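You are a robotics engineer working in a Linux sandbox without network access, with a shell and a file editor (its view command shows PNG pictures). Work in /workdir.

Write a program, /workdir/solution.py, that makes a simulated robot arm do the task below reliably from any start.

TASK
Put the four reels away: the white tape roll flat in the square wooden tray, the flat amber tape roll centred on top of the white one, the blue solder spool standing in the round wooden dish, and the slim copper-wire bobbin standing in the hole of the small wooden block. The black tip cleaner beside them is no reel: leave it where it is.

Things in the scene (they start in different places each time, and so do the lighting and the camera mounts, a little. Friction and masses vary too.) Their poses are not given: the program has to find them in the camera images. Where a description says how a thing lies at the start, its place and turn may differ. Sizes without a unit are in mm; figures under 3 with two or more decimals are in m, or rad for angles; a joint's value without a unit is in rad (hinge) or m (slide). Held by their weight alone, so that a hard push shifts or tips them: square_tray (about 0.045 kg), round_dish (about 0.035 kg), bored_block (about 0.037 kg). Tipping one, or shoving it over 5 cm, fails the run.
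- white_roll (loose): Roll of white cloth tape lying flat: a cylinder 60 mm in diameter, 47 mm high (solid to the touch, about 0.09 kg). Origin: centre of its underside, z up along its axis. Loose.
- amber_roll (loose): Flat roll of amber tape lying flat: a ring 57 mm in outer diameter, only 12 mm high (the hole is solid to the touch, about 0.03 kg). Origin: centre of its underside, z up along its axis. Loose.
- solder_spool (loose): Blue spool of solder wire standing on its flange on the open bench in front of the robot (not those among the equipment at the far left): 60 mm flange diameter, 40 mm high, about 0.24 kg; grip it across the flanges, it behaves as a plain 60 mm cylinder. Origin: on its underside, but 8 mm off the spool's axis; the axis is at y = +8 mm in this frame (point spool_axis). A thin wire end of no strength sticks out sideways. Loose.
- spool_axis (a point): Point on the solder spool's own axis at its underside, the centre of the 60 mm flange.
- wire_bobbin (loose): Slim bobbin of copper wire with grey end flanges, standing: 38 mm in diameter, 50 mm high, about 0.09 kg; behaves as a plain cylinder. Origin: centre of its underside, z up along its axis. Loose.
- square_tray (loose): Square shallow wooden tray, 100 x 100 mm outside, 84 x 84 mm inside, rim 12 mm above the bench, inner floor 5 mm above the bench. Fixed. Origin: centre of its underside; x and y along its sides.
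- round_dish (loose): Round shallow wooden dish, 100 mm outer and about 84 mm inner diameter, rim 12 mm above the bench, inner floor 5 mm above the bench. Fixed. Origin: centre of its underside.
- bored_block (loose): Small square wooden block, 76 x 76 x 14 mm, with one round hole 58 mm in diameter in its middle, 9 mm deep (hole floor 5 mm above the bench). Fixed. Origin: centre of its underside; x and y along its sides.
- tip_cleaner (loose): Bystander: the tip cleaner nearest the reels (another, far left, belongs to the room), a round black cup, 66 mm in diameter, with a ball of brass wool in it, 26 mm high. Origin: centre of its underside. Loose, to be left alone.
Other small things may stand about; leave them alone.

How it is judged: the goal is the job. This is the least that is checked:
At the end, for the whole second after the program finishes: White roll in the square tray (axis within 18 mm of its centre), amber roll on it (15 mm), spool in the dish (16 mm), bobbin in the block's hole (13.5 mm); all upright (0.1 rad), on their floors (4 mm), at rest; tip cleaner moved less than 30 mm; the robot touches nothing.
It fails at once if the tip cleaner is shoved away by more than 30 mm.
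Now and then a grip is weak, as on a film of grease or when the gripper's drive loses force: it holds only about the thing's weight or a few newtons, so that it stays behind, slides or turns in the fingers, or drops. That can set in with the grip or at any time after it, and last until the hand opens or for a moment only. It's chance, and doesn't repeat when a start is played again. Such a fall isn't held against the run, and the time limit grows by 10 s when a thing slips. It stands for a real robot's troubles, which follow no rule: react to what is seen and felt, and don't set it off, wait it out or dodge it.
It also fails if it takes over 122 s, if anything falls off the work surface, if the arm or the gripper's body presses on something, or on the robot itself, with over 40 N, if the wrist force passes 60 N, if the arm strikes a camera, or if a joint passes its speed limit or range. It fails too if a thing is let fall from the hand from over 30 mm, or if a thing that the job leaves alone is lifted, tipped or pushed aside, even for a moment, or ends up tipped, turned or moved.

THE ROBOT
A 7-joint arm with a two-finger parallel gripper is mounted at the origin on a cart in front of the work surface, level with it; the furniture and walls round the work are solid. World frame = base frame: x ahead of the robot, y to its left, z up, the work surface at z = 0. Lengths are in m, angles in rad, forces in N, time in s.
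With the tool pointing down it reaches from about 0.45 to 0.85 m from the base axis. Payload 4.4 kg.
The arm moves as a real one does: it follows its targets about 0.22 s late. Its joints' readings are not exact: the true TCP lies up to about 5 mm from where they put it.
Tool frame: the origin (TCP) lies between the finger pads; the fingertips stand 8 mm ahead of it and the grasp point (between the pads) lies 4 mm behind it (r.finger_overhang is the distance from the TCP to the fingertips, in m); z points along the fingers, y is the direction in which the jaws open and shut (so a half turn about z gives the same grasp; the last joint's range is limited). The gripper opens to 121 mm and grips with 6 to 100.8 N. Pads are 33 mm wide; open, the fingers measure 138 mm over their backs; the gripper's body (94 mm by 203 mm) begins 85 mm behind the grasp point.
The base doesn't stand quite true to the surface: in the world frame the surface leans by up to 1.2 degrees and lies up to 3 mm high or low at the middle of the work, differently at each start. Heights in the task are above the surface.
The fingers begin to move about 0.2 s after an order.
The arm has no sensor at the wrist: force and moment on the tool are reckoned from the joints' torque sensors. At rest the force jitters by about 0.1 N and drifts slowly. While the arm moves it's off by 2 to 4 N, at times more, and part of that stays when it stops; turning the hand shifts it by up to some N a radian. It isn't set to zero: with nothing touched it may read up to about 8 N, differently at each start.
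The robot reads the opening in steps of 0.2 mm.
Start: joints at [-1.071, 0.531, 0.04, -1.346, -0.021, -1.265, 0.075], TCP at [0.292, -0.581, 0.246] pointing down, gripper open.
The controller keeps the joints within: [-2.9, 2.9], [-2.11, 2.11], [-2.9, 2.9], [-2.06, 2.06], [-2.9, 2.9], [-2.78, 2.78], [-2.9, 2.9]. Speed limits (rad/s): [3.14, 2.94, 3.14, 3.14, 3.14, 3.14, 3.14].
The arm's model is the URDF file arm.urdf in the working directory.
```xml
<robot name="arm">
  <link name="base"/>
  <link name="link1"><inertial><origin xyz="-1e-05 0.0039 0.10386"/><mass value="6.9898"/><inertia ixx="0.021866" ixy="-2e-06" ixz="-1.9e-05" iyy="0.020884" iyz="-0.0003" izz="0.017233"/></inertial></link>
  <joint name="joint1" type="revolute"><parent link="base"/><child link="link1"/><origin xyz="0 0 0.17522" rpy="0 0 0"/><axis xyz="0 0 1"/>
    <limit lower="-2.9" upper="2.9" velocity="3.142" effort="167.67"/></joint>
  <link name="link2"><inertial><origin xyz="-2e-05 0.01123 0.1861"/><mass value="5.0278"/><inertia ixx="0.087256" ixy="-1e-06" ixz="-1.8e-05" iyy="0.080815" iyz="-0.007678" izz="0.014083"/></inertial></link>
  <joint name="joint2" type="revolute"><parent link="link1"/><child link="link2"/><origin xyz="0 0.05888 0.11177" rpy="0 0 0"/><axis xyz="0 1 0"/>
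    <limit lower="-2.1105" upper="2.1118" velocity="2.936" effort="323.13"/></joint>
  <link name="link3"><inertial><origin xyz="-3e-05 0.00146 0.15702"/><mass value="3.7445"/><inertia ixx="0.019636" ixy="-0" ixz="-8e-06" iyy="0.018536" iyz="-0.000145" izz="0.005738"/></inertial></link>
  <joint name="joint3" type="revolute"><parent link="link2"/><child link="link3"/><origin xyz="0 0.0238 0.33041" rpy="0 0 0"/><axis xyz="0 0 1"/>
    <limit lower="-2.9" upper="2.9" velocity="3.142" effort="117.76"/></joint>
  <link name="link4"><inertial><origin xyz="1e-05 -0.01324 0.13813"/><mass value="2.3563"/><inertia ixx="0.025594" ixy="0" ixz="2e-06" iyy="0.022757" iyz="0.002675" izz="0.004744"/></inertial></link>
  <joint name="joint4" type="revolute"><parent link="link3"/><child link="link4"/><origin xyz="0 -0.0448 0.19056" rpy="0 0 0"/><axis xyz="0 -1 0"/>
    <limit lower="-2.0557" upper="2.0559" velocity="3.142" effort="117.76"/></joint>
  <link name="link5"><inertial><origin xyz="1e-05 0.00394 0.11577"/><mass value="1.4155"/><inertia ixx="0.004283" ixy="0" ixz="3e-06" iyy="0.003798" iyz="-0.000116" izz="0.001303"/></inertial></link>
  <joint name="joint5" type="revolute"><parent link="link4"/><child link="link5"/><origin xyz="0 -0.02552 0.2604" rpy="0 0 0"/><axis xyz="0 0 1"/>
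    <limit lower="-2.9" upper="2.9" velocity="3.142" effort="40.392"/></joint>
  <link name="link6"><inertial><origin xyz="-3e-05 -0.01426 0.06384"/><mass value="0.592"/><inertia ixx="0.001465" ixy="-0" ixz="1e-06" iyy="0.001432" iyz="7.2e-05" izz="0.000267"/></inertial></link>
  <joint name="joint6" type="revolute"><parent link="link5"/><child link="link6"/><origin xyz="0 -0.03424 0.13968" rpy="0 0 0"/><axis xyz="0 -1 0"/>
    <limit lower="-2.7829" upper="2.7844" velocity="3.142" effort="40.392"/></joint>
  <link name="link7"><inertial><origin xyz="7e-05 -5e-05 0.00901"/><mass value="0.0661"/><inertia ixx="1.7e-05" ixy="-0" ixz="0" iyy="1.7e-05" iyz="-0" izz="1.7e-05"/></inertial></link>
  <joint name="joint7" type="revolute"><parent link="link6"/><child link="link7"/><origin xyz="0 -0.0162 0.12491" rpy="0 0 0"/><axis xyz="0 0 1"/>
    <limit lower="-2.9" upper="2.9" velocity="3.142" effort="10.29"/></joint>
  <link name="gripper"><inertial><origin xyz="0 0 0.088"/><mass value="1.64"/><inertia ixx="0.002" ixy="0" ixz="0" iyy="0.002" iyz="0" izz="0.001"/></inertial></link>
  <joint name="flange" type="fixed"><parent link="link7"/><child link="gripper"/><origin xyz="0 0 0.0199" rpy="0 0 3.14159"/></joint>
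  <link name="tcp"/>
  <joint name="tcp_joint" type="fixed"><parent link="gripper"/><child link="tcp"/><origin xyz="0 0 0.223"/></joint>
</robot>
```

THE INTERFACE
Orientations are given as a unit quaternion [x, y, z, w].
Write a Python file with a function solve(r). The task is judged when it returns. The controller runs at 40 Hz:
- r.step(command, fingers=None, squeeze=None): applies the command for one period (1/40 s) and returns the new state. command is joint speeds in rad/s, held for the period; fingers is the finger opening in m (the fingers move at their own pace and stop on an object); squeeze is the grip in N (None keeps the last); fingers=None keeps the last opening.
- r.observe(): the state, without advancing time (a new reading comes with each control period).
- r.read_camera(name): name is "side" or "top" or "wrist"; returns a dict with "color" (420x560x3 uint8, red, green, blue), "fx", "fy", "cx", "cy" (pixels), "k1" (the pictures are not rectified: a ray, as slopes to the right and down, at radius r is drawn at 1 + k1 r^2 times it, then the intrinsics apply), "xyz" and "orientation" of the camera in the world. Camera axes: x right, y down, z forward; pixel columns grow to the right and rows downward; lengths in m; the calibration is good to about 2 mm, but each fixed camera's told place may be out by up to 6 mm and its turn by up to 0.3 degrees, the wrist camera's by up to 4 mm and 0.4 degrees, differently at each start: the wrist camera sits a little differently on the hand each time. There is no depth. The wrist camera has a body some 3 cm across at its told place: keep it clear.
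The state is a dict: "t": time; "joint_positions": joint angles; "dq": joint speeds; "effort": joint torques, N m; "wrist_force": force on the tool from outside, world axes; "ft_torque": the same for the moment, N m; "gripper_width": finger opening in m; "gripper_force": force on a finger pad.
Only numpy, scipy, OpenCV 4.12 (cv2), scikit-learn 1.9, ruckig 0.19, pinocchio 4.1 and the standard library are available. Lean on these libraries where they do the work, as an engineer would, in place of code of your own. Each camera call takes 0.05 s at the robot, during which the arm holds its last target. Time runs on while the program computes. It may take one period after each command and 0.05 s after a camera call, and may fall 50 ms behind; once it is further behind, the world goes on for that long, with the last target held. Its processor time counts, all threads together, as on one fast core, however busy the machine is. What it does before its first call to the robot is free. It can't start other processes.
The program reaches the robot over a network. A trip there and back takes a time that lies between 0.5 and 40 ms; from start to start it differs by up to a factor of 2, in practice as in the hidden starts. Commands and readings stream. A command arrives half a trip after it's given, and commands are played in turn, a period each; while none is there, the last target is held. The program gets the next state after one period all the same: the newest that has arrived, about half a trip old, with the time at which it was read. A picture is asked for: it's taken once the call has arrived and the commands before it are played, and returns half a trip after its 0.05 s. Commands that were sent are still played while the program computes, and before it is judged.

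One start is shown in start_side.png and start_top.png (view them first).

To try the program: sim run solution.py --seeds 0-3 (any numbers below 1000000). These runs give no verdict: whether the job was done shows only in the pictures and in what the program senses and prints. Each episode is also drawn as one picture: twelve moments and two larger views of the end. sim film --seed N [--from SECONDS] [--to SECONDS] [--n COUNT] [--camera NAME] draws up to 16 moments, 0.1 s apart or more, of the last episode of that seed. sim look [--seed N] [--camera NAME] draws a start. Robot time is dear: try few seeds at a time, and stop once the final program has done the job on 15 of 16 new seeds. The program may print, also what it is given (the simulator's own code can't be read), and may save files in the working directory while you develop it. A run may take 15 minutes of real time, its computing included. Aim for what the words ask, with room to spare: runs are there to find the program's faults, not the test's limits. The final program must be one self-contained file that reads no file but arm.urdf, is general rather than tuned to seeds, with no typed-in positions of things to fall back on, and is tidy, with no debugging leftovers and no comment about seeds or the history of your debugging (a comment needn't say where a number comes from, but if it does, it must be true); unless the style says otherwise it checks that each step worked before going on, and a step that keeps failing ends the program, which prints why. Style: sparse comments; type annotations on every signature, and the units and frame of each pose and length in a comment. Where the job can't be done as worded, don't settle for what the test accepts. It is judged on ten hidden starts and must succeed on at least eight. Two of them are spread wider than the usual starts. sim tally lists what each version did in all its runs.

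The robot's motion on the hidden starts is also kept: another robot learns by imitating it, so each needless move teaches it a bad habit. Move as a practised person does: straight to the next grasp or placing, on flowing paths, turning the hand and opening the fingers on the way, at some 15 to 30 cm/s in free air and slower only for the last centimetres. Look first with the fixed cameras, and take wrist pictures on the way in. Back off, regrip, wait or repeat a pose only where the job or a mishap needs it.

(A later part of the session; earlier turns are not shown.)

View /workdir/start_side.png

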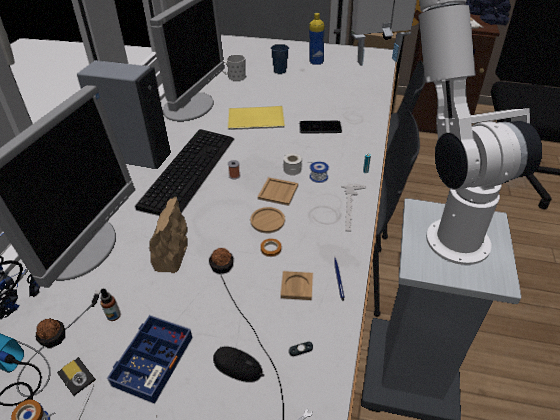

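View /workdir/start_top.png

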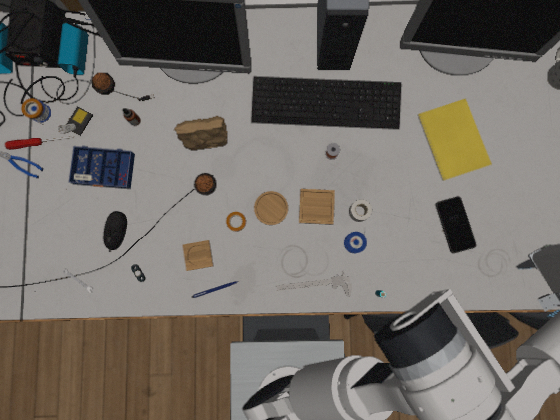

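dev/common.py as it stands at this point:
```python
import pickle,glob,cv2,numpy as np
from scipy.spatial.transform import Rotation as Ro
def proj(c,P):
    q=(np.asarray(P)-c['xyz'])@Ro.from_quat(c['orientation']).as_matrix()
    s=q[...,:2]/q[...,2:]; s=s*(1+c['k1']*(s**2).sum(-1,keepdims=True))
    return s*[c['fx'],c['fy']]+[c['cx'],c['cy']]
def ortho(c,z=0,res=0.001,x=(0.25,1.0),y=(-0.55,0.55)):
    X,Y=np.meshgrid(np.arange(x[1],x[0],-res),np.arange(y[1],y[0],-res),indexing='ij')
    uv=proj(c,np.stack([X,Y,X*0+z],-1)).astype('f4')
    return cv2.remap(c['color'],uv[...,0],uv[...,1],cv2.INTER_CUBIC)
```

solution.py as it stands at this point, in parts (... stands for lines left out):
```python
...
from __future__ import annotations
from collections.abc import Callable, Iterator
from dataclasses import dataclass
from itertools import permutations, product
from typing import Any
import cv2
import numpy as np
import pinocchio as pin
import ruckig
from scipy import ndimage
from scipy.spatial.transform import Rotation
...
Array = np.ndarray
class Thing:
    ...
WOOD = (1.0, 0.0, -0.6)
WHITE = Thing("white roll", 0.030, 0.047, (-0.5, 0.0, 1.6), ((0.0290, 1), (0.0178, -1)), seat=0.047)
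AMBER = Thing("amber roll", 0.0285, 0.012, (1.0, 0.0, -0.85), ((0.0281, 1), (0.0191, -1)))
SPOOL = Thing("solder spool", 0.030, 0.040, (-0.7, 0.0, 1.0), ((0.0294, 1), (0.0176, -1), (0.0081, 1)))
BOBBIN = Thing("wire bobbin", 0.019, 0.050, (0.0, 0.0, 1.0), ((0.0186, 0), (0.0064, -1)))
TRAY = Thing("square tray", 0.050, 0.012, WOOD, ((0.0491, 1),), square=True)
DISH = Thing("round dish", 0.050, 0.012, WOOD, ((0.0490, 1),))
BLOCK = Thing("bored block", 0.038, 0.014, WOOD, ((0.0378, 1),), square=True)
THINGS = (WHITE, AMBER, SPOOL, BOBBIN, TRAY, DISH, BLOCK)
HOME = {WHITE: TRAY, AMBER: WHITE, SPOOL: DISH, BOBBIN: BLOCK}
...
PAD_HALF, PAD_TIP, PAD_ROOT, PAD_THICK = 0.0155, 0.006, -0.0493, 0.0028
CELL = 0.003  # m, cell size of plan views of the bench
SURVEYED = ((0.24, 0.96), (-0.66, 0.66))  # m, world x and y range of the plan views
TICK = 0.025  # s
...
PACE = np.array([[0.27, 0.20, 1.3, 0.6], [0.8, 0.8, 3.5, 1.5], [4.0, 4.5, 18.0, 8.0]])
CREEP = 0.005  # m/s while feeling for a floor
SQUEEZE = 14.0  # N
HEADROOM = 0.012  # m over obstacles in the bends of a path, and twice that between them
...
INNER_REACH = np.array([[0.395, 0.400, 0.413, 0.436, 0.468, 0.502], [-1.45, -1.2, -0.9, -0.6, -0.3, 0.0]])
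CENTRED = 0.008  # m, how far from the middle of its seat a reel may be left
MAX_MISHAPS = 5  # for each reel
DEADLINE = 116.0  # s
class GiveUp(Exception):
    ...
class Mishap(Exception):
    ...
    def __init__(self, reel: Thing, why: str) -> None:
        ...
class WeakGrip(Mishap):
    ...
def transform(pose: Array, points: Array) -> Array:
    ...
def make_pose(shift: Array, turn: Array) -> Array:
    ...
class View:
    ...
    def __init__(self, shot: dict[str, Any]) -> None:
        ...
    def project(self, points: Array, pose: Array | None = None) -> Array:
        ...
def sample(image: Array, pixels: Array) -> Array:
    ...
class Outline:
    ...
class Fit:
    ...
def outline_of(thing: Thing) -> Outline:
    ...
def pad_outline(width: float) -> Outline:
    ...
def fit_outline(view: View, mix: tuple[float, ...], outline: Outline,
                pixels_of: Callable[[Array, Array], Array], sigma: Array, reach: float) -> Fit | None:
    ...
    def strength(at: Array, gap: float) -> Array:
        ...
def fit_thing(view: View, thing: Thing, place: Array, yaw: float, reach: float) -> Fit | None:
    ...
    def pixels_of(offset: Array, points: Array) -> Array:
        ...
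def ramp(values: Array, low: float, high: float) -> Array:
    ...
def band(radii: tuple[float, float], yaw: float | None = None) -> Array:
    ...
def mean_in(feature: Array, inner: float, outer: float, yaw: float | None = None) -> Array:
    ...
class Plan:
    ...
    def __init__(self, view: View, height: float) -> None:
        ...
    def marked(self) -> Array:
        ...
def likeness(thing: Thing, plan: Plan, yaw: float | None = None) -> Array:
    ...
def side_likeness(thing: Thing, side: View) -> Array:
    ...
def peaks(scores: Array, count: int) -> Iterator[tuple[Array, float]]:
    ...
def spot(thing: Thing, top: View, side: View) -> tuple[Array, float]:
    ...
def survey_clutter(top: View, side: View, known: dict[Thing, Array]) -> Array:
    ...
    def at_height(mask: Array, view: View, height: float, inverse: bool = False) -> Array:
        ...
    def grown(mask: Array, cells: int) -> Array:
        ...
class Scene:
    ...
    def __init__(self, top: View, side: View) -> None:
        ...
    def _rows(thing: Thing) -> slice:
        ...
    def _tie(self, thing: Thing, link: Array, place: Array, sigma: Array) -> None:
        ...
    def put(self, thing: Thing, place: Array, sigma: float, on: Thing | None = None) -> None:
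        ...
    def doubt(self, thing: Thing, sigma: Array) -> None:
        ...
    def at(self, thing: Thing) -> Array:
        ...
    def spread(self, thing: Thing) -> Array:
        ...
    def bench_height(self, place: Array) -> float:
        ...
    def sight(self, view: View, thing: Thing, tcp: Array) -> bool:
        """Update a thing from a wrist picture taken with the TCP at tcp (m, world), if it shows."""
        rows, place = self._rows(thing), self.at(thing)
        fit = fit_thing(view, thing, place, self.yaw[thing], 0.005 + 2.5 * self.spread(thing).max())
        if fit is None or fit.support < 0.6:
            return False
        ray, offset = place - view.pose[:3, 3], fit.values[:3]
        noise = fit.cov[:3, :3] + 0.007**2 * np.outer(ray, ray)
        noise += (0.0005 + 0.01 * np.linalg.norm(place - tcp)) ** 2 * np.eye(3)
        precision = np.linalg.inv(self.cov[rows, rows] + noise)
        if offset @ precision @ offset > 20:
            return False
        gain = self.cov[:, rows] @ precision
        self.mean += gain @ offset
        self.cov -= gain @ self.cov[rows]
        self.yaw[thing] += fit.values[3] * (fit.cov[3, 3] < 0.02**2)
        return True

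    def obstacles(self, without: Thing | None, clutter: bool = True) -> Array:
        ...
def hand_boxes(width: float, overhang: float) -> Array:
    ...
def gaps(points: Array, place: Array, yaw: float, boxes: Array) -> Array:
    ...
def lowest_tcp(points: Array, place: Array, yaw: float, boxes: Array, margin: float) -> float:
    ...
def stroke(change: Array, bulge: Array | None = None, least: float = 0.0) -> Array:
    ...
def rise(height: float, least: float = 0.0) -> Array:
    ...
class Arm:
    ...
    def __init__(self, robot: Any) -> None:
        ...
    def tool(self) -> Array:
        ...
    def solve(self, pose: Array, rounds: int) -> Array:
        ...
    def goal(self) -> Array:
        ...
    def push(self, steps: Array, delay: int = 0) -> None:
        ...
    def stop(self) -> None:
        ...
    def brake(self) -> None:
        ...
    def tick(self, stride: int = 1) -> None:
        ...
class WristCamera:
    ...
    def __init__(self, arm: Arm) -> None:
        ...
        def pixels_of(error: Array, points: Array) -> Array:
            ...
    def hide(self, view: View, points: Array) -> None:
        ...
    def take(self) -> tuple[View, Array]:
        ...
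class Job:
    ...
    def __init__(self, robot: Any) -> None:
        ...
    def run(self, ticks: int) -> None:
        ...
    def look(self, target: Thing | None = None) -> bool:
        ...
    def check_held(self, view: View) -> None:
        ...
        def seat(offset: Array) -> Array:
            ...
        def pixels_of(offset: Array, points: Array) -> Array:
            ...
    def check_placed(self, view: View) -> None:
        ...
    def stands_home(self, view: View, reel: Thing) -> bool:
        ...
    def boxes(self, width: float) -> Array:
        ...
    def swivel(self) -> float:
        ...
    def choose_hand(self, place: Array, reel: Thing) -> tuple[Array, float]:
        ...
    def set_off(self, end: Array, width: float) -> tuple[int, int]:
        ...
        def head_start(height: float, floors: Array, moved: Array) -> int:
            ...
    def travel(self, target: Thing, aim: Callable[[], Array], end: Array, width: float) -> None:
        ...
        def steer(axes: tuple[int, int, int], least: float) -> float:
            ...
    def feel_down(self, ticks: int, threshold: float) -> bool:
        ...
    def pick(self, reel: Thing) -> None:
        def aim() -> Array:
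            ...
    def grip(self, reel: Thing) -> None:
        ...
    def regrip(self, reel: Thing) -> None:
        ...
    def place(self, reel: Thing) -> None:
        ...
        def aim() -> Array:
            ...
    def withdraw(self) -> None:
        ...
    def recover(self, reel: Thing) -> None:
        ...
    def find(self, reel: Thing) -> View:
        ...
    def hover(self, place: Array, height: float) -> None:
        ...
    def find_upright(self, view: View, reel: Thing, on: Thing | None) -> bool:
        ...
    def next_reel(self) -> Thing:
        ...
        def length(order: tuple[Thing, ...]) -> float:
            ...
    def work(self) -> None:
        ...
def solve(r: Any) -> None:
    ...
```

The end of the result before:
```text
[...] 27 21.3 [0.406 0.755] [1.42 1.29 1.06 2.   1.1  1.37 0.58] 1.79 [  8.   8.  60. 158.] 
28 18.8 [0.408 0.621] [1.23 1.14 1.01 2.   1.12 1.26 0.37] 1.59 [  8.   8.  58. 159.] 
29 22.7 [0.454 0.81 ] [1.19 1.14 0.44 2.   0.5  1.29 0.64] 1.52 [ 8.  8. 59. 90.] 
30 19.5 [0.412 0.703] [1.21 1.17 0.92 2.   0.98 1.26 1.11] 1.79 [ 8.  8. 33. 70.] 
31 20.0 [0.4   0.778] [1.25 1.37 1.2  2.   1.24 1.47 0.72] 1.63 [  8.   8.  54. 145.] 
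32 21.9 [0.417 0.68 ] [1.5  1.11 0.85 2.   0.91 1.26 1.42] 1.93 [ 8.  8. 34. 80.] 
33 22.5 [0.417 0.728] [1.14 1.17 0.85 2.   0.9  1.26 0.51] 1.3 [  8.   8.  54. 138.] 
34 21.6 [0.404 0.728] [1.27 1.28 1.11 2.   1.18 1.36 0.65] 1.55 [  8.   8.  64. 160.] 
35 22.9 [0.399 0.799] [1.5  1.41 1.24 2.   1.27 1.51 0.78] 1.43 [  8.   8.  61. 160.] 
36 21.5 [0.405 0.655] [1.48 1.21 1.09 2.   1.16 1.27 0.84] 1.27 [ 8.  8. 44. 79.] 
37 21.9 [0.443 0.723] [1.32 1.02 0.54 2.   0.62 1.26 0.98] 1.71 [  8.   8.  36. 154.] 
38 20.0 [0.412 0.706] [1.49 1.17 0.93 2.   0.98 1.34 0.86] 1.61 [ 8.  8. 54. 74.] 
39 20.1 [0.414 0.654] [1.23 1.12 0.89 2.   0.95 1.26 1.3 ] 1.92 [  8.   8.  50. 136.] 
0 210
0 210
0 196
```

```bash
cd /workdir; export OPENBLAS_NUM_THREADS=1; sed -e 's/white roll/amber roll/g; s/S.WHITE/S.AMBER/; s/for mix in.*/for mix in((1,0,-.85),(1,0,-1),(1,0,-.7),(1.6,0,-1.6),(1,0,-1.3)):/; s/for e in(((.029.*/for e in(((.0281,1),(.0191,-1)),((.0281,1),(.0194,-1)),((.0281,1),)):/; s/<.0016/<.0021/' dev/white.py > dev/amber.py; python3 dev/amber.py
```

```text
(1, 0, -0.85) 2 0.0191 held 46 46 sup 0.56 0.97 lat 0.94 z 0.99 0.86
(1, 0, -0.85) 2 0.0191 free 58 58 sup 0.71 0.97 lat 0.96 z 0.48 1.74
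(1, 0, -0.85) 2 0.0194 held 46 46 sup 0.54 0.97 lat 0.52 z -0.31 0.86
(1, 0, -0.85) 2 0.0194 free 58 58 sup 0.7 0.97 lat 1.19 z -0.91 2.31
(1, 0, -0.85) 1 0.0281 held 46 46 sup 0.59 0.97 lat 1.19 z 1.06 1.57
(1, 0, -0.85) 1 0.0281 free 58 58 sup 0.55 0.96 lat 1.15 z 0.76 1.97
(1, 0, -1) 2 0.0191 held 46 46 sup 0.53 0.97 lat 0.95 z 1.03 0.86
(1, 0, -1) 2 0.0191 free 58 58 sup 0.7 0.97 lat 0.97 z 0.57 1.71
(1, 0, -1) 2 0.0194 held 46 46 sup 0.49 0.96 lat 0.51 z -0.3 0.87
(1, 0, -1) 2 0.0194 free 58 58 sup 0.67 0.97 lat 1.18 z -0.85 2.29
(1, 0, -1) 1 0.0281 held 46 46 sup 0.44 0.93 lat 1.44 z 1.51 1.91
(1, 0, -1) 1 0.0281 free 58 58 sup 0.52 0.96 lat 1.38 z 1.03 2.06
(1, 0, -0.7) 2 0.0191 held 46 46 sup 0.55 0.97 lat 0.95 z 1.0 0.88
(1, 0, -0.7) 2 0.0191 free 58 58 sup 0.71 0.97 lat 0.94 z 0.01 2.08
(1, 0, -0.7) 2 0.0194 held 46 46 sup 0.55 0.97 lat 0.53 z -0.3 0.88
(1, 0, -0.7) 2 0.0194 free 58 58 sup 0.74 0.97 lat 1.21 z -1.32 2.47
(1, 0, -0.7) 1 0.0281 held 46 46 sup 0.62 0.97 lat 1.11 z 0.89 1.47
(1, 0, -0.7) 1 0.0281 free 58 58 sup 0.71 0.98 lat 1.06 z 0.41 1.66
(1.6, 0, -1.6) 2 0.0191 held 46 46 sup 0.53 0.97 lat 0.95 z 1.02 0.86
(1.6, 0, -1.6) 2 0.0191 free 58 58 sup 0.7 0.97 lat 0.98 z 0.56 1.72
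(1.6, 0, -1.6) 2 0.0194 held 46 46 sup 0.49 0.97 lat 0.51 z -0.3 0.87
(1.6, 0, -1.6) 2 0.0194 free 58 58 sup 0.67 0.97 lat 1.17 z -0.85 2.28
(1.6, 0, -1.6) 1 0.0281 held 46 46 sup 0.44 0.93 lat 1.44 z 1.51 1.91
(1.6, 0, -1.6) 1 0.0281 free 58 58 sup 0.52 0.96 lat 1.57 z 1.1 2.11
(1, 0, -1.3) 2 0.0191 held 46 46 sup 0.45 0.93 lat 0.96 z 1.02 0.93
(1, 0, -1.3) 2 0.0191 free 58 58 sup 0.68 0.95 lat 1.0 z 0.69 1.73
(1, 0, -1.3) 2 0.0194 held 46 46 sup 0.4 0.93 lat 0.5 z -0.29 0.9
(1, 0, -1.3) 2 0.0194 free 58 58 sup 0.74 0.95 lat 1.2 z -0.65 2.13
(1, 0, -1.3) 1 0.0281 held 46 46 sup 0.48 0.84 lat 2.07 z 2.5 2.65
(1, 0, -1.3) 1 0.0281 free 58 58 sup 0.53 0.91 lat 2.16 z 1.82 3.31
```

```bash
cd /workdir; export OPENBLAS_NUM_THREADS=1; python3 - <<'E'
s=open('solution.py').read()
a='''        noise = fit.cov[:3, :3] + 0.007**2 * np.outer(ray, ray)
        noise += (0.0005 + 0.01 * np.linalg.norm(place - tcp)) ** 2 * np.eye(3)
'''
assert a in s
s=s.replace(a,'''        range_error = 0.007 + 0.06 * (1 - fit.support)  # as a share of the distance
        noise = fit.cov[:3, :3] + range_error**2 * np.outer(ray, ray)
        noise += (0.0005 + 0.01 * np.linalg.norm(place - tcp)) ** 2 * np.eye(3)
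''')
open('solution.py','w').write(s)
import sys;sys.path.insert(0,'dev')
from common import *
o=[]
for f in sorted(glob.glob('data/run_*.pkl')):
    log,p=pickle.load(open(f,'rb'));a,b=p[2]['color'].astype('f4'),p[-1]['color'].astype('f4');b*=np.median(a/(b+1))
    d=cv2.GaussianBlur(abs(a-b).max(-1),(3,3),0)>22;im=p[-1]['color'].copy();im[d]=im[d]*.5+[127,0,0];o.append(im[80:,40:440])
cv2.imwrite('m.png',cv2.resize(np.vstack([np.hstack(o[:3]),np.hstack(o[3:])])[...,::-1],None,fx=1.5,fy=1.5))
E
sed -n '1,392p' solution.py; sed -n '700,$p' solution.py
```

View /workdir/m.png

```text
"""Put four reels away: find them from the fixed cameras, refine from the wrist on the way in.

Units are m, rad, N and s. "World" is the base frame and "tool" the TCP frame.
"""
from __future__ import annotations

from collections.abc import Callable, Iterator
from dataclasses import dataclass
from itertools import permutations, product
from typing import Any

import cv2
import numpy as np
import pinocchio as pin
import ruckig
from scipy import ndimage
from scipy.spatial.transform import Rotation

cv2.setNumThreads(1)
Array = np.ndarray


@dataclass(frozen=True)
class Thing:
    name: str
    radius: float  # m; half the side if square
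    height: float  # m
    mix: tuple[float, float, float]  # weights of red, green, blue that bring out its top face
    # Edges on the top face: radius in m, and +1 if brighter inside, -1 if darker, 0 if either.
    edges: tuple[tuple[float, int], ...]
    square: bool = False
    seat: float = 0.005  # m above its underside at which a reel stands on it


WOOD = (1.0, 0.0, -0.6)
WHITE = Thing("white roll", 0.030, 0.047, (-0.5, 0.0, 1.6), ((0.0290, 1), (0.0178, -1)), seat=0.047)
AMBER = Thing("amber roll", 0.0285, 0.012, (1.0, 0.0, -0.85), ((0.0281, 1), (0.0191, -1)))
SPOOL = Thing("solder spool", 0.030, 0.040, (-0.7, 0.0, 1.0), ((0.0294, 1), (0.0176, -1), (0.0081, 1)))
BOBBIN = Thing("wire bobbin", 0.019, 0.050, (0.0, 0.0, 1.0), ((0.0186, 0), (0.0064, -1)))
TRAY = Thing("square tray", 0.050, 0.012, WOOD, ((0.0491, 1),), square=True)
DISH = Thing("round dish", 0.050, 0.012, WOOD, ((0.0490, 1),))
BLOCK = Thing("bored block", 0.038, 0.014, WOOD, ((0.0378, 1),), square=True)
THINGS = (WHITE, AMBER, SPOOL, BOBBIN, TRAY, DISH, BLOCK)
HOME = {WHITE: TRAY, AMBER: WHITE, SPOOL: DISH, BOBBIN: BLOCK}

# The blue pads as the wrist camera sees them, in m in the tool frame.
PAD_HALF, PAD_TIP, PAD_ROOT, PAD_THICK = 0.0155, 0.006, -0.0493, 0.0028
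CELL = 0.003  # m, cell size of plan views of the bench
SURVEYED = ((0.24, 0.96), (-0.66, 0.66))  # m, world x and y range of the plan views

TICK = 0.025  # s
# Rows: speed, acceleration, jerk. Columns: across (m), up or down (m), hand yaw, elbow swivel (rad).
PACE = np.array([[0.27, 0.20, 1.3, 0.6], [0.8, 0.8, 3.5, 1.5], [4.0, 4.5, 18.0, 8.0]])
CREEP = 0.005  # m/s while feeling for a floor
SQUEEZE = 14.0  # N
HEADROOM = 0.012  # m over obstacles in the bends of a path, and twice that between them
# Nearest distance from the base axis (m) at which a vertical tool gets to the bench, by joint 3 (rad).
INNER_REACH = np.array([[0.395, 0.400, 0.413, 0.436, 0.468, 0.502], [-1.45, -1.2, -0.9, -0.6, -0.3, 0.0]])
CENTRED = 0.008  # m, how far from the middle of its seat a reel may be left
MAX_MISHAPS = 5  # for each reel
DEADLINE = 116.0  # s


class GiveUp(Exception):
    """The job cannot go on."""


class Mishap(Exception):
    """A step failed and the reel has to be found anew."""

    def __init__(self, reel: Thing, why: str) -> None:
        super().__init__(f"{reel.name}: {why}")
        self.reel = reel


class WeakGrip(Mishap):
    """The grip gave way before the reel had left its place."""


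def transform(pose: Array, points: Array) -> Array:
    """Apply a 4x4 pose to points (m)."""
    return points @ pose[:3, :3].T + pose[:3, 3]


def make_pose(shift: Array, turn: Array) -> Array:
    """4x4 pose from a shift (m) and a rotation vector (rad), both in the parent frame."""
    pose = np.eye(4)
    pose[:3, :3], pose[:3, 3] = pin.exp3(np.asarray(turn, float)), shift
    return pose


class View:
    """One picture, the bench's colour in it, its unhidden part and the camera's pose (4x4, world)."""

    def __init__(self, shot: dict[str, Any]) -> None:
        self.pose = make_pose(shot["xyz"], Rotation.from_quat(shot["orientation"]).as_rotvec())
        self.focal = np.array([shot["fx"], shot["fy"]])
        self.centre = np.array([shot["cx"], shot["cy"]])
        self.k1 = shot["k1"]
        colours = shot["color"][:290:6, ::6].reshape(-1, 3)
        level = colours.min(1)
        low, high = np.percentile(level, [65, 90])
        self.bench = np.median(colours[(level >= low) & (level <= high)], axis=0).astype(np.float32)
        self.image = np.ascontiguousarray(shot["color"])
        self.clear = np.full(self.image.shape[:2], 255, np.uint8)

    def project(self, points: Array, pose: Array | None = None) -> Array:
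        """Pixels of points (m) given in the frame that holds the camera's pose, world by default."""
        pose = self.pose if pose is None else pose
        local = (points - pose[:3, 3]) @ pose[:3, :3]
        slope = local[..., :2] / np.maximum(local[..., 2:], 0.01)
        return slope * (1 + self.k1 * (slope**2).sum(-1, keepdims=True)) * self.focal + self.centre


def sample(image: Array, pixels: Array) -> Array:
    """Values of an image at a 2-D array of (column, row) pixels, zero outside it."""
    return cv2.remap(image, pixels.astype(np.float32), None, cv2.INTER_LINEAR)


@dataclass
class Outline:
    points: Array  # m, in the frame of their owner
    along: Array  # unit tangents in that frame, anticlockwise as the camera sees them
    sign: Array


@dataclass
class Fit:
    values: Array
    cov: Array
    support: float  # share of the visible outline that lies on an edge


def outline_of(thing: Thing) -> Outline:
    """The edges of the top face, in m about the centre of the underside."""
    parts = []
    for radius, sign in thing.edges:
        angle = np.linspace(0, 2 * np.pi, 4 * int(6 + 300 * radius), endpoint=False)
        out = np.c_[np.cos(angle), np.sin(angle), 0 * angle]
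        points = radius * out
        if thing.square:
            side = np.floor(np.arange(len(angle)) * 4 / len(angle)) * np.pi / 2
            out = np.c_[np.cos(side), np.sin(side), 0 * side]
            run = np.tile(np.linspace(-0.85, 0.85, len(angle) // 4), 4)[:, None]
            points = radius * (out + run * np.cross([0, 0, 1], out))
        parts.append((points + [0, 0, thing.height], np.cross([0, 0, 1], out), np.full(len(out), sign)))
    return Outline(*map(np.concatenate, zip(*parts)))


def pad_outline(width: float) -> Outline:
    """The visible edges of both pads, in m in the tool frame, at an opening in m."""
    a, face, back = PAD_HALF, width / 2, width / 2 + PAD_THICK
    segments = np.array([
        [(a, face, PAD_TIP), (-a, face, PAD_TIP)],
        [(-a, face, PAD_TIP), (-a, face, -0.02)],
        [(0.0, back, PAD_ROOT), (a, back, PAD_ROOT)],
        [(a, back, PAD_ROOT), (a, back, PAD_TIP)],
    ])
    segments = np.concatenate([segments, segments[:, ::-1] * [1, -1, 1]])
    run = segments[:, 1] - segments[:, 0]
    points = segments[:, :1] + np.linspace(0.12, 0.88, 14)[:, None] * run[:, None]
    along = np.repeat(run / np.linalg.norm(run, axis=1, keepdims=True), 14, axis=0)
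    return Outline(points.reshape(-1, 3), along, np.ones(len(along)))


def fit_outline(view: View, mix: tuple[float, ...], outline: Outline,
                pixels_of: Callable[[Array, Array], Array], sigma: Array, reach: float) -> Fit | None:
    """Fit the values that pixels_of(values, points) takes so that the outline lies on edges.

    sigma holds their spreads about zero. The first two are shifts, searched within reach (m).
    """
    values = np.zeros(len(sigma))
    pixels = pixels_of(values, outline.points)
    seen = sample(view.clear, pixels[None])[0] == 255
    if seen.mean() < 0.25:
        return None
    points, sign, pixels = outline.points[seen], outline.sign[seen, None], pixels[seen]
    tangent = pixels_of(values, points + 1e-4 * outline.along[seen]) - pixels
    normal = np.c_[-tangent[:, 1], tangent[:, 0]] / np.linalg.norm(tangent, axis=1, keepdims=True)
    slopes = np.stack([pixels_of(d, points) - pixels for d in 1e-4 * np.eye(len(sigma))], -1) / 1e-4
    gains = np.float32(mix) / view.bench

    def strength(at: Array, gap: float) -> Array:
        inner, outer = (sample(view.image, at + d * normal[:, None]) @ gains for d in (-gap, gap))
        drop = inner - outer
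        return np.where(sign == 0, abs(drop), sign * drop) * (sample(view.clear, at) == 255)

    pitch = max(1.2 / np.linalg.norm(slopes[..., :2], axis=1).mean(), reach / 9)
    steps = pitch * np.arange(-np.ceil(reach / pitch), np.ceil(reach / pitch) + 1)
    shifts = np.stack(np.meshgrid(steps, steps)).reshape(2, -1)
    votes = np.tanh(strength(pixels[:, None] + (slopes[..., :2] @ shifts).transpose(0, 2, 1), 1.5) / 0.12)
    values[:2] = shifts[:, votes.clip(0).sum(0).argmax()]

    # The extra unknown is how far bright areas bleed over their edges, in pixels.
    jacobian = np.c_[np.einsum("ni,nip->np", normal, slopes), sign]
    prior = np.diag(np.r_[sigma, 0.15] ** -2.0)
    offsets, bleed = np.arange(-3, 3.1, 0.25), 0.0
    for spread in (2.5, 1.5, 1.0, 0.7):
        at = pixels_of(values, points) + bleed * sign * normal
        profile = strength(at[:, None] + offsets[:, None] * normal[:, None], 0.75).clip(0)
        peak = offsets[(profile * np.exp(-0.5 * (offsets / (2 * spread)) ** 2)).argmax(1)]
        lobe = profile**2 * (abs(offsets - peak[:, None]) <= 1.25)
        miss = lobe @ offsets / (lobe.sum(1) + 1e-9)
        sharp = lobe.max(1) > 0.04**2
        weight = sharp / (1 + (2 * miss / spread) ** 2) / 0.4**2
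        cov = np.linalg.inv(jacobian.T * weight @ jacobian + prior)
        step = cov @ (jacobian.T @ (weight * miss) - prior @ np.r_[values, bleed])
        values, bleed = values + step[:-1], bleed + step[-1]
    good = sharp & (abs(miss) < 0.8)
    if good.sum() < 0.2 * len(seen):
        return None
    return Fit(values, cov[:-1, :-1], float(good.mean()))


def fit_thing(view: View, thing: Thing, place: Array, yaw: float, reach: float) -> Fit | None:
    """Offsets (x, y, z, yaw) of an upright thing from a guess at its underside (m, world)."""

    def pixels_of(offset: Array, points: Array) -> Array:
        return view.project(transform(make_pose(place + offset[:3], [0, 0, yaw + offset[3]]), points))

    sigma = np.array([0.02, 0.02, 0.01, 0.1])
    return fit_outline(view, thing.mix, outline_of(thing), pixels_of, sigma, reach)


def ramp(values: Array, low: float, high: float) -> Array:
    return np.clip((values - low) / (high - low), 0, 1)


def band(radii: tuple[float, float], yaw: float | None = None) -> Array:
    """Averaging kernel over a ring between two radii (m); with a yaw (rad), over a square frame."""
    half = int(radii[1] * (1 if yaw is None else 1.42) / CELL) + 1
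    x, y = CELL * np.mgrid[-half:half + 1, -half:half + 1]
    distance = np.hypot(x, y)
    if yaw is not None:
        turned = (x + 1j * y) * np.exp(-1j * yaw)
        distance = np.maximum(abs(turned.real), abs(turned.imag))
    inside = (distance >= radii[0]) & (distance < radii[1])
    return np.float32(inside / inside.sum())


def mean_in(feature: Array, inner: float, outer: float, yaw: float | None = None) -> Array:
    """Mean of a plan-view feature in the band between two radii (m) round each cell."""
    return cv2.filter2D(np.float32(feature), -1, band((inner, outer), yaw))


class Plan:
    """A picture redrawn from above on the survey grid, as log colour ratios to the bench."""

    cells = np.stack(np.meshgrid(*(np.arange(*span, CELL) for span in SURVEYED), indexing="ij"), -1)

    def __init__(self, view: View, height: float) -> None:
        """height (m, world) is the level that is drawn true to place."""
        coarse = np.stack(np.meshgrid(*(np.arange(low, high + 4 * CELL, 4 * CELL) for low, high in SURVEYED),
                                      [height], indexing="ij"), -1)[:, :, 0]
        rows, columns = self.cells.shape[:2]
        pixels = cv2.warpAffine(np.float32(view.project(coarse)), np.eye(2, 3) * 4, (columns, rows))
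        self.seen = sample(view.clear, pixels) == 255
        red, green, blue = (np.log((plane + np.float32(2)) / (level + 2)) * self.seen
                            for plane, level in zip(cv2.split(sample(view.image, pixels)), view.bench))
        self.light, self.warm, self.red = (red + green + blue) / 3, red - blue, red - green

    def marked(self) -> Array:
        """Cells that are plainly not bare bench."""
        return (self.light < -0.35) | (abs(self.warm) > 0.2)


def likeness(thing: Thing, plan: Plan, yaw: float | None = None) -> Array:
    """How much each cell looks like the middle of the thing's top face, up to 1."""
    if thing not in HOME:
        wood, edge = ramp(plan.warm, 0.1, 0.3) * ramp(plan.light, -1.0, -0.6), thing.radius
        return mean_in(wood, 0, edge - 0.003, yaw) - mean_in(wood, edge + 0.003, edge + 0.010, yaw)
    if thing is AMBER:
        amber = ramp(plan.warm, 0.1, 0.4)
        return mean_in(amber, 0.021, 0.027) - np.maximum(mean_in(amber, 0, 0.014), mean_in(amber, 0.032, 0.038))
    if thing is SPOOL:
        blue = ramp(-plan.warm, 0.1, 0.45)
        return mean_in(blue, 0.019, 0.028) - np.maximum(mean_in(blue, 0.009, 0.014), mean_in(blue, 0.036, 0.044))
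    hole, face = (0.014, (0.019, 0.026)) if thing is WHITE else (0.005, (0.009, 0.016))
    level = mean_in(plan.light, *face)
    even = 1 - ramp(mean_in(plan.light**2, *face) - level**2, 0.015, 0.06)
    if thing is WHITE:
        surround = np.maximum(mean_in(plan.light.clip(-0.1), 0.032, 0.042), mean_in(plan.light, 0, hole))
        return even * ramp(level - surround, 0, 0.08) * (1 - mean_in(ramp(abs(plan.warm), 0.1, 0.3), *face))
    grey = ramp(-mean_in(plan.warm, *face), -0.15, -0.02) * ramp(level, -0.9, -0.6)
    return even * grey * ramp(level - mean_in(plan.light, 0, hole), 0, 0.25)


def side_likeness(thing: Thing, side: View) -> Array:
    """How much each cell looks like the place of the white roll or the bobbin from the side, up to 1."""
    plan = Plan(side, thing.height / 3)
    if thing is BOBBIN:
        flank = ramp(plan.red, 0.15, 0.35) * ramp(-plan.light, 0.2, 0.5)
    else:
        flank = ramp(-plan.light, 0.1, 0.3) * ramp(plan.light, -1.4, -1.0) * (1 - ramp(abs(plan.warm), 0.1, 0.2))
    cues = mean_in(flank, 0, 0.6 * thing.radius), likeness(thing, Plan(side, thing.height))
    flank, face = (cv2.dilate(np.float32(cue), np.ones((11, 11), np.uint8)) for cue in cues)
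    return (0.3 + 0.7 * flank) * (0.4 + 0.6 * face)


def peaks(scores: Array, count: int) -> Iterator[tuple[Array, float]]:
    """The best separate cells of a plan-view score: place (x, y in m, world) and score."""
    scores = ndimage.gaussian_filter(scores, 0.6) * (np.linalg.norm(Plan.cells, axis=-1) < 0.87)
    for _ in range(count):
        place = Plan.cells[np.unravel_index(scores.argmax(), scores.shape)]
        yield place, float(scores.max())
        scores[np.linalg.norm(Plan.cells - place, axis=-1) < 0.02] = 0


def spot(thing: Thing, top: View, side: View) -> tuple[Array, float]:
    """Place (x, y in m, world) and yaw (rad) of a thing from the fixed cameras."""
    plan, options = Plan(top, thing.height), []
    if thing in (WHITE, BOBBIN):  # much like the bench from above, so the side camera must agree
        for place, score in peaks(likeness(thing, plan) * side_likeness(thing, side), 3):
< truncated lines 314-351 >
...image.maximum_filter(blobs, 7), above | ours
    hidden, above, aside = aside & ~grown(column, 4), grown(above, 1), grown(aside, 5) | grown(ours, 4)
    hull, blob_height = np.zeros(above.shape), np.zeros(count)
    for height in np.arange(0.01, 0.25, 0.01):
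        column &= at_height(above | ours, top, height) & at_height(aside, side, height)
        hull[column > 0] = height
        hiding = near_blob[(grown(column, 3) & at_height(hidden, side, height)) > 0]
        blob_height[np.bincount(hiding, minlength=count) > 8] = height
        hidden &= ~at_height(grown(column, 3), side, height, inverse=True)
    heights = ndimage.maximum_filter(np.minimum(hull, 1.5 * blob_height[blobs] + 0.03).clip(0.01) * (blobs > 0), 2)
    points = np.dstack([Plan.cells, heights])[::2, ::2].reshape(-1, 3)
    return points[points[:, 2] > 0]


class Scene:
    """A Kalman filter over the bench plane, the top camera's error and every thing's underside.

    State, in m in the world: the plane's height at the middle and its two slopes, the shift
    (x, y) that corrects the top camera, then x, y, z for each thing.
    """

    def __init__(self, top: View, side: View) -> None:
        places, self.yaw = {}, {}
        for thing in THINGS:
            places[thing], self.yaw[thing] = spot(thing, top, side)
        self.clutter = survey_clutter(top, side, places)
        self.middle = np.mean(list(places.values()), axis=0)
        self.mean = np.zeros(5 + 3 * len(THINGS))
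        self.cov = np.diag(np.pad([0.004, 0.013, 0.013, 0.008, 0.008], (0, 3 * len(THINGS))) ** 2)
        for thing, place in places.items():
            link = np.zeros((3, len(self.mean)))
            link[:2, 3:5], link[2, :3] = np.eye(2), np.r_[1, place - self.middle]
            self._tie(thing, link, np.r_[place, 0], np.array([0.004, 0.004, 0.0007]))

    @staticmethod
    def _rows(thing: Thing) -> slice:
        return slice(5 + 3 * THINGS.index(thing), 8 + 3 * THINGS.index(thing))

    def _tie(self, thing: Thing, link: Array, place: Array, sigma: Array) -> None:
        """Restart a thing at place (m, world), with errors of link @ the state's, plus sigma (m)."""
        rows, mapping = self._rows(thing), np.eye(len(self.mean))
        mapping[rows] = link
                backwards = max(0.0, -np.cos(start[3] + turn - heading))  # the hand hides what is behind it
                cost = crowding + 0.25 * turn**2 + 0.2 * (last_joint - turn) ** 2 + 0.5 * backwards - 400 * play
                options.append((cost, turn, play))
        _, turn, play = min(options)
        return np.r_[place, start[3] + turn, swivel], 2 * (reel.radius + play)

    def set_off(self, end: Array, width: float) -> tuple[int, int]:
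        """Queue the lift and the crossing towards a hand pose, for an opening (m) on the way.

        Returns the ticks after which the crossing begins and the descent may begin.
        """
        start = self.arm.goal()
        change = (end - start) * [1, 1, 0, 1, 1]
        share = np.linspace(0.1, 0.9, 9)
        inner = min(np.interp(end[4], *INNER_REACH[::-1]), np.linalg.norm(start[:2]), np.linalg.norm(end[:2]))
        short = inner - np.linalg.norm(start[:2] + share[:, None] * change[:2], axis=1)
        middle = start[:2] + change[:2] / 2
        bulge = 1.1 * (short / (4 * share * (1 - share))).max().clip(0)  # m, keeps the path within reach
        across = stroke(change, bulge * middle / np.linalg.norm(middle))
        path = start + np.cumsum(across, axis=0)

        points = self.scene.obstacles(self.held)
        jaws = (0, 0, 0.0165, max(width, self.arm.fingers) / 2 + 0.009, self.overhang)
        boxes = np.vstack([self.boxes(width), jaws])
        floor = np.array([lowest_tcp(points, pose, pose[3], boxes, 0.015) for pose in path[::2]])
        floor = np.repeat(ndimage.maximum_filter1d(floor, 3), 2)[:len(path)]
        floor = np.maximum(floor, max(end[2], start[2] + 0.015 if self.held else 0.0)) + HEADROOM
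        cruise = floor.max() + HEADROOM
        sweep = np.array([1, 1, 0, 0.05, 0])  # m at the fingertips per m or rad of hand pose
        left, to_go = (np.linalg.norm((path - pose) * sweep, axis=1) > 0.004 for pose in (start, end))

        def head_start(height: float, floors: Array, moved: Array) -> int:
            """Ticks by which a climb from height (m) must lead the crossing to stay over the floors."""
            climb = height + np.cumsum(rise(max(cruise - height, 0))[:, 2])
            return int(np.max(np.searchsorted(climb, floors) - np.arange(len(floors)), where=moved, initial=0))

        lead = head_start(start[2], floor, left) if cruise > start[2] else 0
        lift = rise(cruise - start[2], TICK * len(across) * (cruise < start[2]))
        self.arm.push(lift)
        self.arm.push(across, lead)
        descent = len(rise(cruise - end[2]))
        arrival = lead + len(across) + head_start(end[2], floor[::-1], to_go[::-1]) - descent
        return lead, max(arrival, len(lift) - 4 if cruise > start[2] else 0, lead + len(across) - 18)

    def travel(self, target: Thing, aim: Callable[[], Array], end: Array, width: float) -> None:
        """Go up, over and down to a hand pose, steering to aim() (TCP in m, world) as target is seen."""

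        def steer(axes: tuple[int, int, int], least: float) -> float:
            """Blend in a correction along some world axes over least s; returns its length (m)."""
            change = (aim() - self.arm.goal()[:3]) * axes
            self.arm.push(stroke(np.r_[change, 0, self.swivel() - self.arm.goal()[4]], least=least))
            return float(np.linalg.norm(change))

        lead, arrival = self.set_off(end, width)
        early = min(12, max(0, arrival - lead - 8))
        self.run(lead + early)
        self.look(target)
        if not self.held:
            self.arm.fingers = width
        steer((1, 1, 0), 0.5)
        self.run(arrival - lead - early - 6)
        seen = self.look(target)
        for extra in (-4, 10):
            if not seen and self.scene.spread(target).max() > 0.003:
                self.run(len(self.arm.steps) + extra)
                seen = self.look(target)
        if not seen and self.scene.spread(target).max() > 0.003:
            if self.held:
                raise GiveUp(f"the wrist camera does not show the {target.name}")
            raise Mishap(target, "not where it was")
        if steer((1, 1, 0), 0.3) > 0.008:
            self.run(6)
        descent = rise(aim()[2] - self.arm.goal()[2])
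        self.arm.push(descent)
        self.run(len(descent) // 2 - 4)
        if not (self.look(target) or seen or self.held):
            raise Mishap(target, "not seen between the fingers")
        steer((1, 1, 1), 0.25)

    def feel_down(self, ticks: int, threshold: float) -> bool:
        """Play queued motion; on meeting a force over threshold (N), ease off and return True."""
        forces = [self.arm.state["wrist_force"][2]]
        for _ in range(ticks):
            self.run(1)
            forces.append(self.arm.state["wrist_force"][2])
            if forces[-1] - np.median(forces[-24:]) > threshold:
                self.arm.stop()
                self.arm.pose[2] = self.arm.tool()[2, 3]
                return True
        return False

    def pick(self, reel: Thing) -> None:
        def aim() -> Array:
            """The TCP's place (m, world) for the grip."""
            return self.scene.at(reel) + [0, 0, height]

        # TCP above the underside (m): low on the reel, but with the fingertips over any rim beside it.
        height = self.overhang + (0.003 if reel is AMBER else 0.017)
        end, width = self.choose_hand(aim(), reel)
        rims = lowest_tcp(self.scene.obstacles(reel, clutter=False), end, end[3], self.boxes(width), 0.002)
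        height = np.clip(rims + 0.002 - self.scene.at(reel)[2], height, self.overhang + reel.height - 0.004)
        self.travel(reel, aim, end, width)
        self.grip(reel)

    def grip(self, reel: Thing) -> None:
        """Finish the way down and close the fingers on the reel."""
        self.feel_down(len(self.arm.steps), 10.0)
        self.arm.fingers = 2 * reel.radius - 0.015
        self.feel_down(12, 10.0)
        for _ in range(20):
            if self.arm.state["gripper_force"] > 0.2 * SQUEEZE:
                break
            self.run(1)
        self.run(2)
        if abs(self.arm.state["gripper_width"] - 2 * reel.radius) > 0.005:
            raise Mishap(reel, "the fingers did not close on it")
        self.held, self.tilt, self.lift_off = reel, 0.0, self.arm.pose.copy()
        self.hang = transform(np.linalg.inv(self.arm.tool()), self.scene.at(reel)) * [1, 0, 1]

    def regrip(self, reel: Thing) -> None:
        """Call off the lift, let go and take hold again."""
        self.held, self.arm.fingers = None, 2 * reel.radius + 0.012
        self.arm.stop()
        self.arm.push(stroke(self.lift_off - self.arm.pose, least=0.4))
        self.grip(reel)

    def place(self, reel: Thing) -> None:
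        home = HOME[reel]

        def aim() -> Array:
            """The TCP's place with the reel just short of its seat."""
            hang = pin.rpy.rpyToMatrix(np.pi, 0, yaw) @ self.hang
            short = 0.0012 + self.scene.spread(home)[2] + reel.radius * abs(np.sin(self.tilt))
            return self.scene.at(home) + [0, 0, home.seat + short] - hang

        yaw = self.arm.goal()[3]
        end, width = self.choose_hand(aim(), reel)
        yaw = end[3]
        self.travel(home, aim, end, width)
        if not self.feel_down(len(self.arm.steps) - 3, 10.0):
            self.arm.push(np.tile([0, 0, -CREEP * TICK, 0, 0], (int(0.008 / CREEP / TICK), 1)))
            if not self.feel_down(6, 10.0):
                self.feel_down(len(self.arm.steps) + 6, 5.0)
        self.held, self.arm.fingers = None, width
        self.scene.put(reel, transform(self.arm.tool(), self.hang)[:2], 0.002, home)
        self.todo.remove(reel)
        self.unchecked = reel
        for _ in range(40):
            self.run(1)
            if self.arm.state["gripper_width"] > 2 * reel.radius + 0.002:
                return
        raise GiveUp("the fingers do not open")

    def withdraw(self) -> None:
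        """Lift clear of the last reel and check it."""
        self.arm.push(rise(0.08))
        self.run(len(self.arm.steps) - 4)
        self.look()
        self.run(len(self.arm.steps) + 8)

    def recover(self, reel: Thing) -> None:
        """Find a reel that is not where it should be, and check what it may have struck."""
        if self.held:
            fell_at = 0.6 * self.arm.tool()[:2, 3] + 0.4 * self.arm.pose[:2]
            self.scene.put(reel, fell_at, 0.03)
        self.held, self.arm.fingers = None, 2 * reel.radius + 0.024
        self.arm.brake()
        start = self.scene.at(reel)
        near = [thing for thing in THINGS if np.linalg.norm(self.scene.at(thing) - start) < 0.11]
        for thing in near:
            self.scene.doubt(thing, np.array([0.004, 0.004, 0]))
        view = self.find(reel)
        for other in HOME:
            covered = other is WHITE and AMBER not in self.todo
            if other in near and other not in self.todo | {reel} and not covered and not self.stands_home(view, other):
                view = self.find(other)

    def find(self, reel: Thing) -> View:
        """Look for a reel from over its last place, and book it as put away or not."""
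        if self.unchecked is reel:
            self.unchecked = None
        for height in (0.065, 0.18):  # m, world
            self.hover(self.scene.at(reel)[:2], height)
            view, tool = self.camera.take()
            self.scene.sight(view, HOME[reel], tool[:3, 3])
            if self.stands_home(view, reel):
                self.todo.discard(reel)
                return view
            if self.find_upright(view, reel, None) or reel is AMBER and self.find_upright(view, reel, WHITE):
                self.todo.add(reel)
                return view
        raise GiveUp(f"the {reel.name} is not seen standing anywhere near; it may have toppled or rolled off")

    def hover(self, place: Array, height: float) -> None:
        """Come to rest over place (x, y in m, world), the TCP at least at height (m, world)."""
        start = self.arm.goal()
        radius = np.linalg.norm(place)
        place = place * np.clip(radius, np.interp(start[4], *INNER_REACH[::-1]), 0.78) / radius
        self.set_off(np.r_[place, height, start[3:]], self.arm.fingers)
        self.run(len(self.arm.steps) + 6)

    def find_upright(self, view: View, reel: Thing, on: Thing | None) -> bool:
        """Search a whole wrist picture for a reel that stands on a thing, or at about bench level."""
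        level = self.scene.at(on)[2] + on.seat if on else self.scene.bench_height(self.scene.at(reel)[:2])
        for place, _ in peaks(likeness(reel, Plan(view, level + reel.height)), 4):
            fit = fit_thing(view, reel, np.r_[place, level], 0.0, 0.008)
            if fit and fit.support > 0.7 and abs(fit.values[2]) < 0.02:
                self.scene.put(reel, place + fit.values[:2], 0.003, on)
                self.scene.doubt(reel, np.array([0, 0, 0.003]))
                return True
        return False

    def next_reel(self) -> Thing:
        """The first reel of the shortest round. The amber roll comes last, so nothing passes over it."""

        def length(order: tuple[Thing, ...]) -> float:
            stops = [self.scene.at(thing) for reel in order for thing in (reel, HOME[reel])]
            path = np.array([self.arm.goal()[:3], *stops, self.scene.at(AMBER)])[:, :2]
            return float(np.linalg.norm(np.diff(path, axis=0), axis=1).sum())

        others = [reel for reel in HOME if reel in self.todo and reel is not AMBER]
        return min(permutations(others), key=length)[0] if others else AMBER

    def work(self) -> None:
        mishaps: list[Mishap] = []
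        pending = None
        while self.todo or self.unchecked or pending:
            try:
                if pending:
                    mend = self.regrip if isinstance(pending, WeakGrip) else self.recover
                    mend(pending.reel)
                    pending = None
                elif self.held:
                    self.place(self.held)
                elif self.todo:
                    self.pick(self.next_reel())
                else:
                    self.withdraw()
            except Mishap as mishap:
                print(f"{self.arm.state['t']:.1f} s, {mishap}")
                mishaps.append(mishap)
                if sum(earlier.reel is mishap.reel for earlier in mishaps) > MAX_MISHAPS:
                    raise GiveUp(f"the {mishap.reel.name} keeps failing") from mishap
                pending = mishap


def solve(r: Any) -> None:
    try:
        Job(r).work()
        print("All four reels are put away.")
    except GiveUp as reason:
        print(f"Stopped: {reason}.")
```

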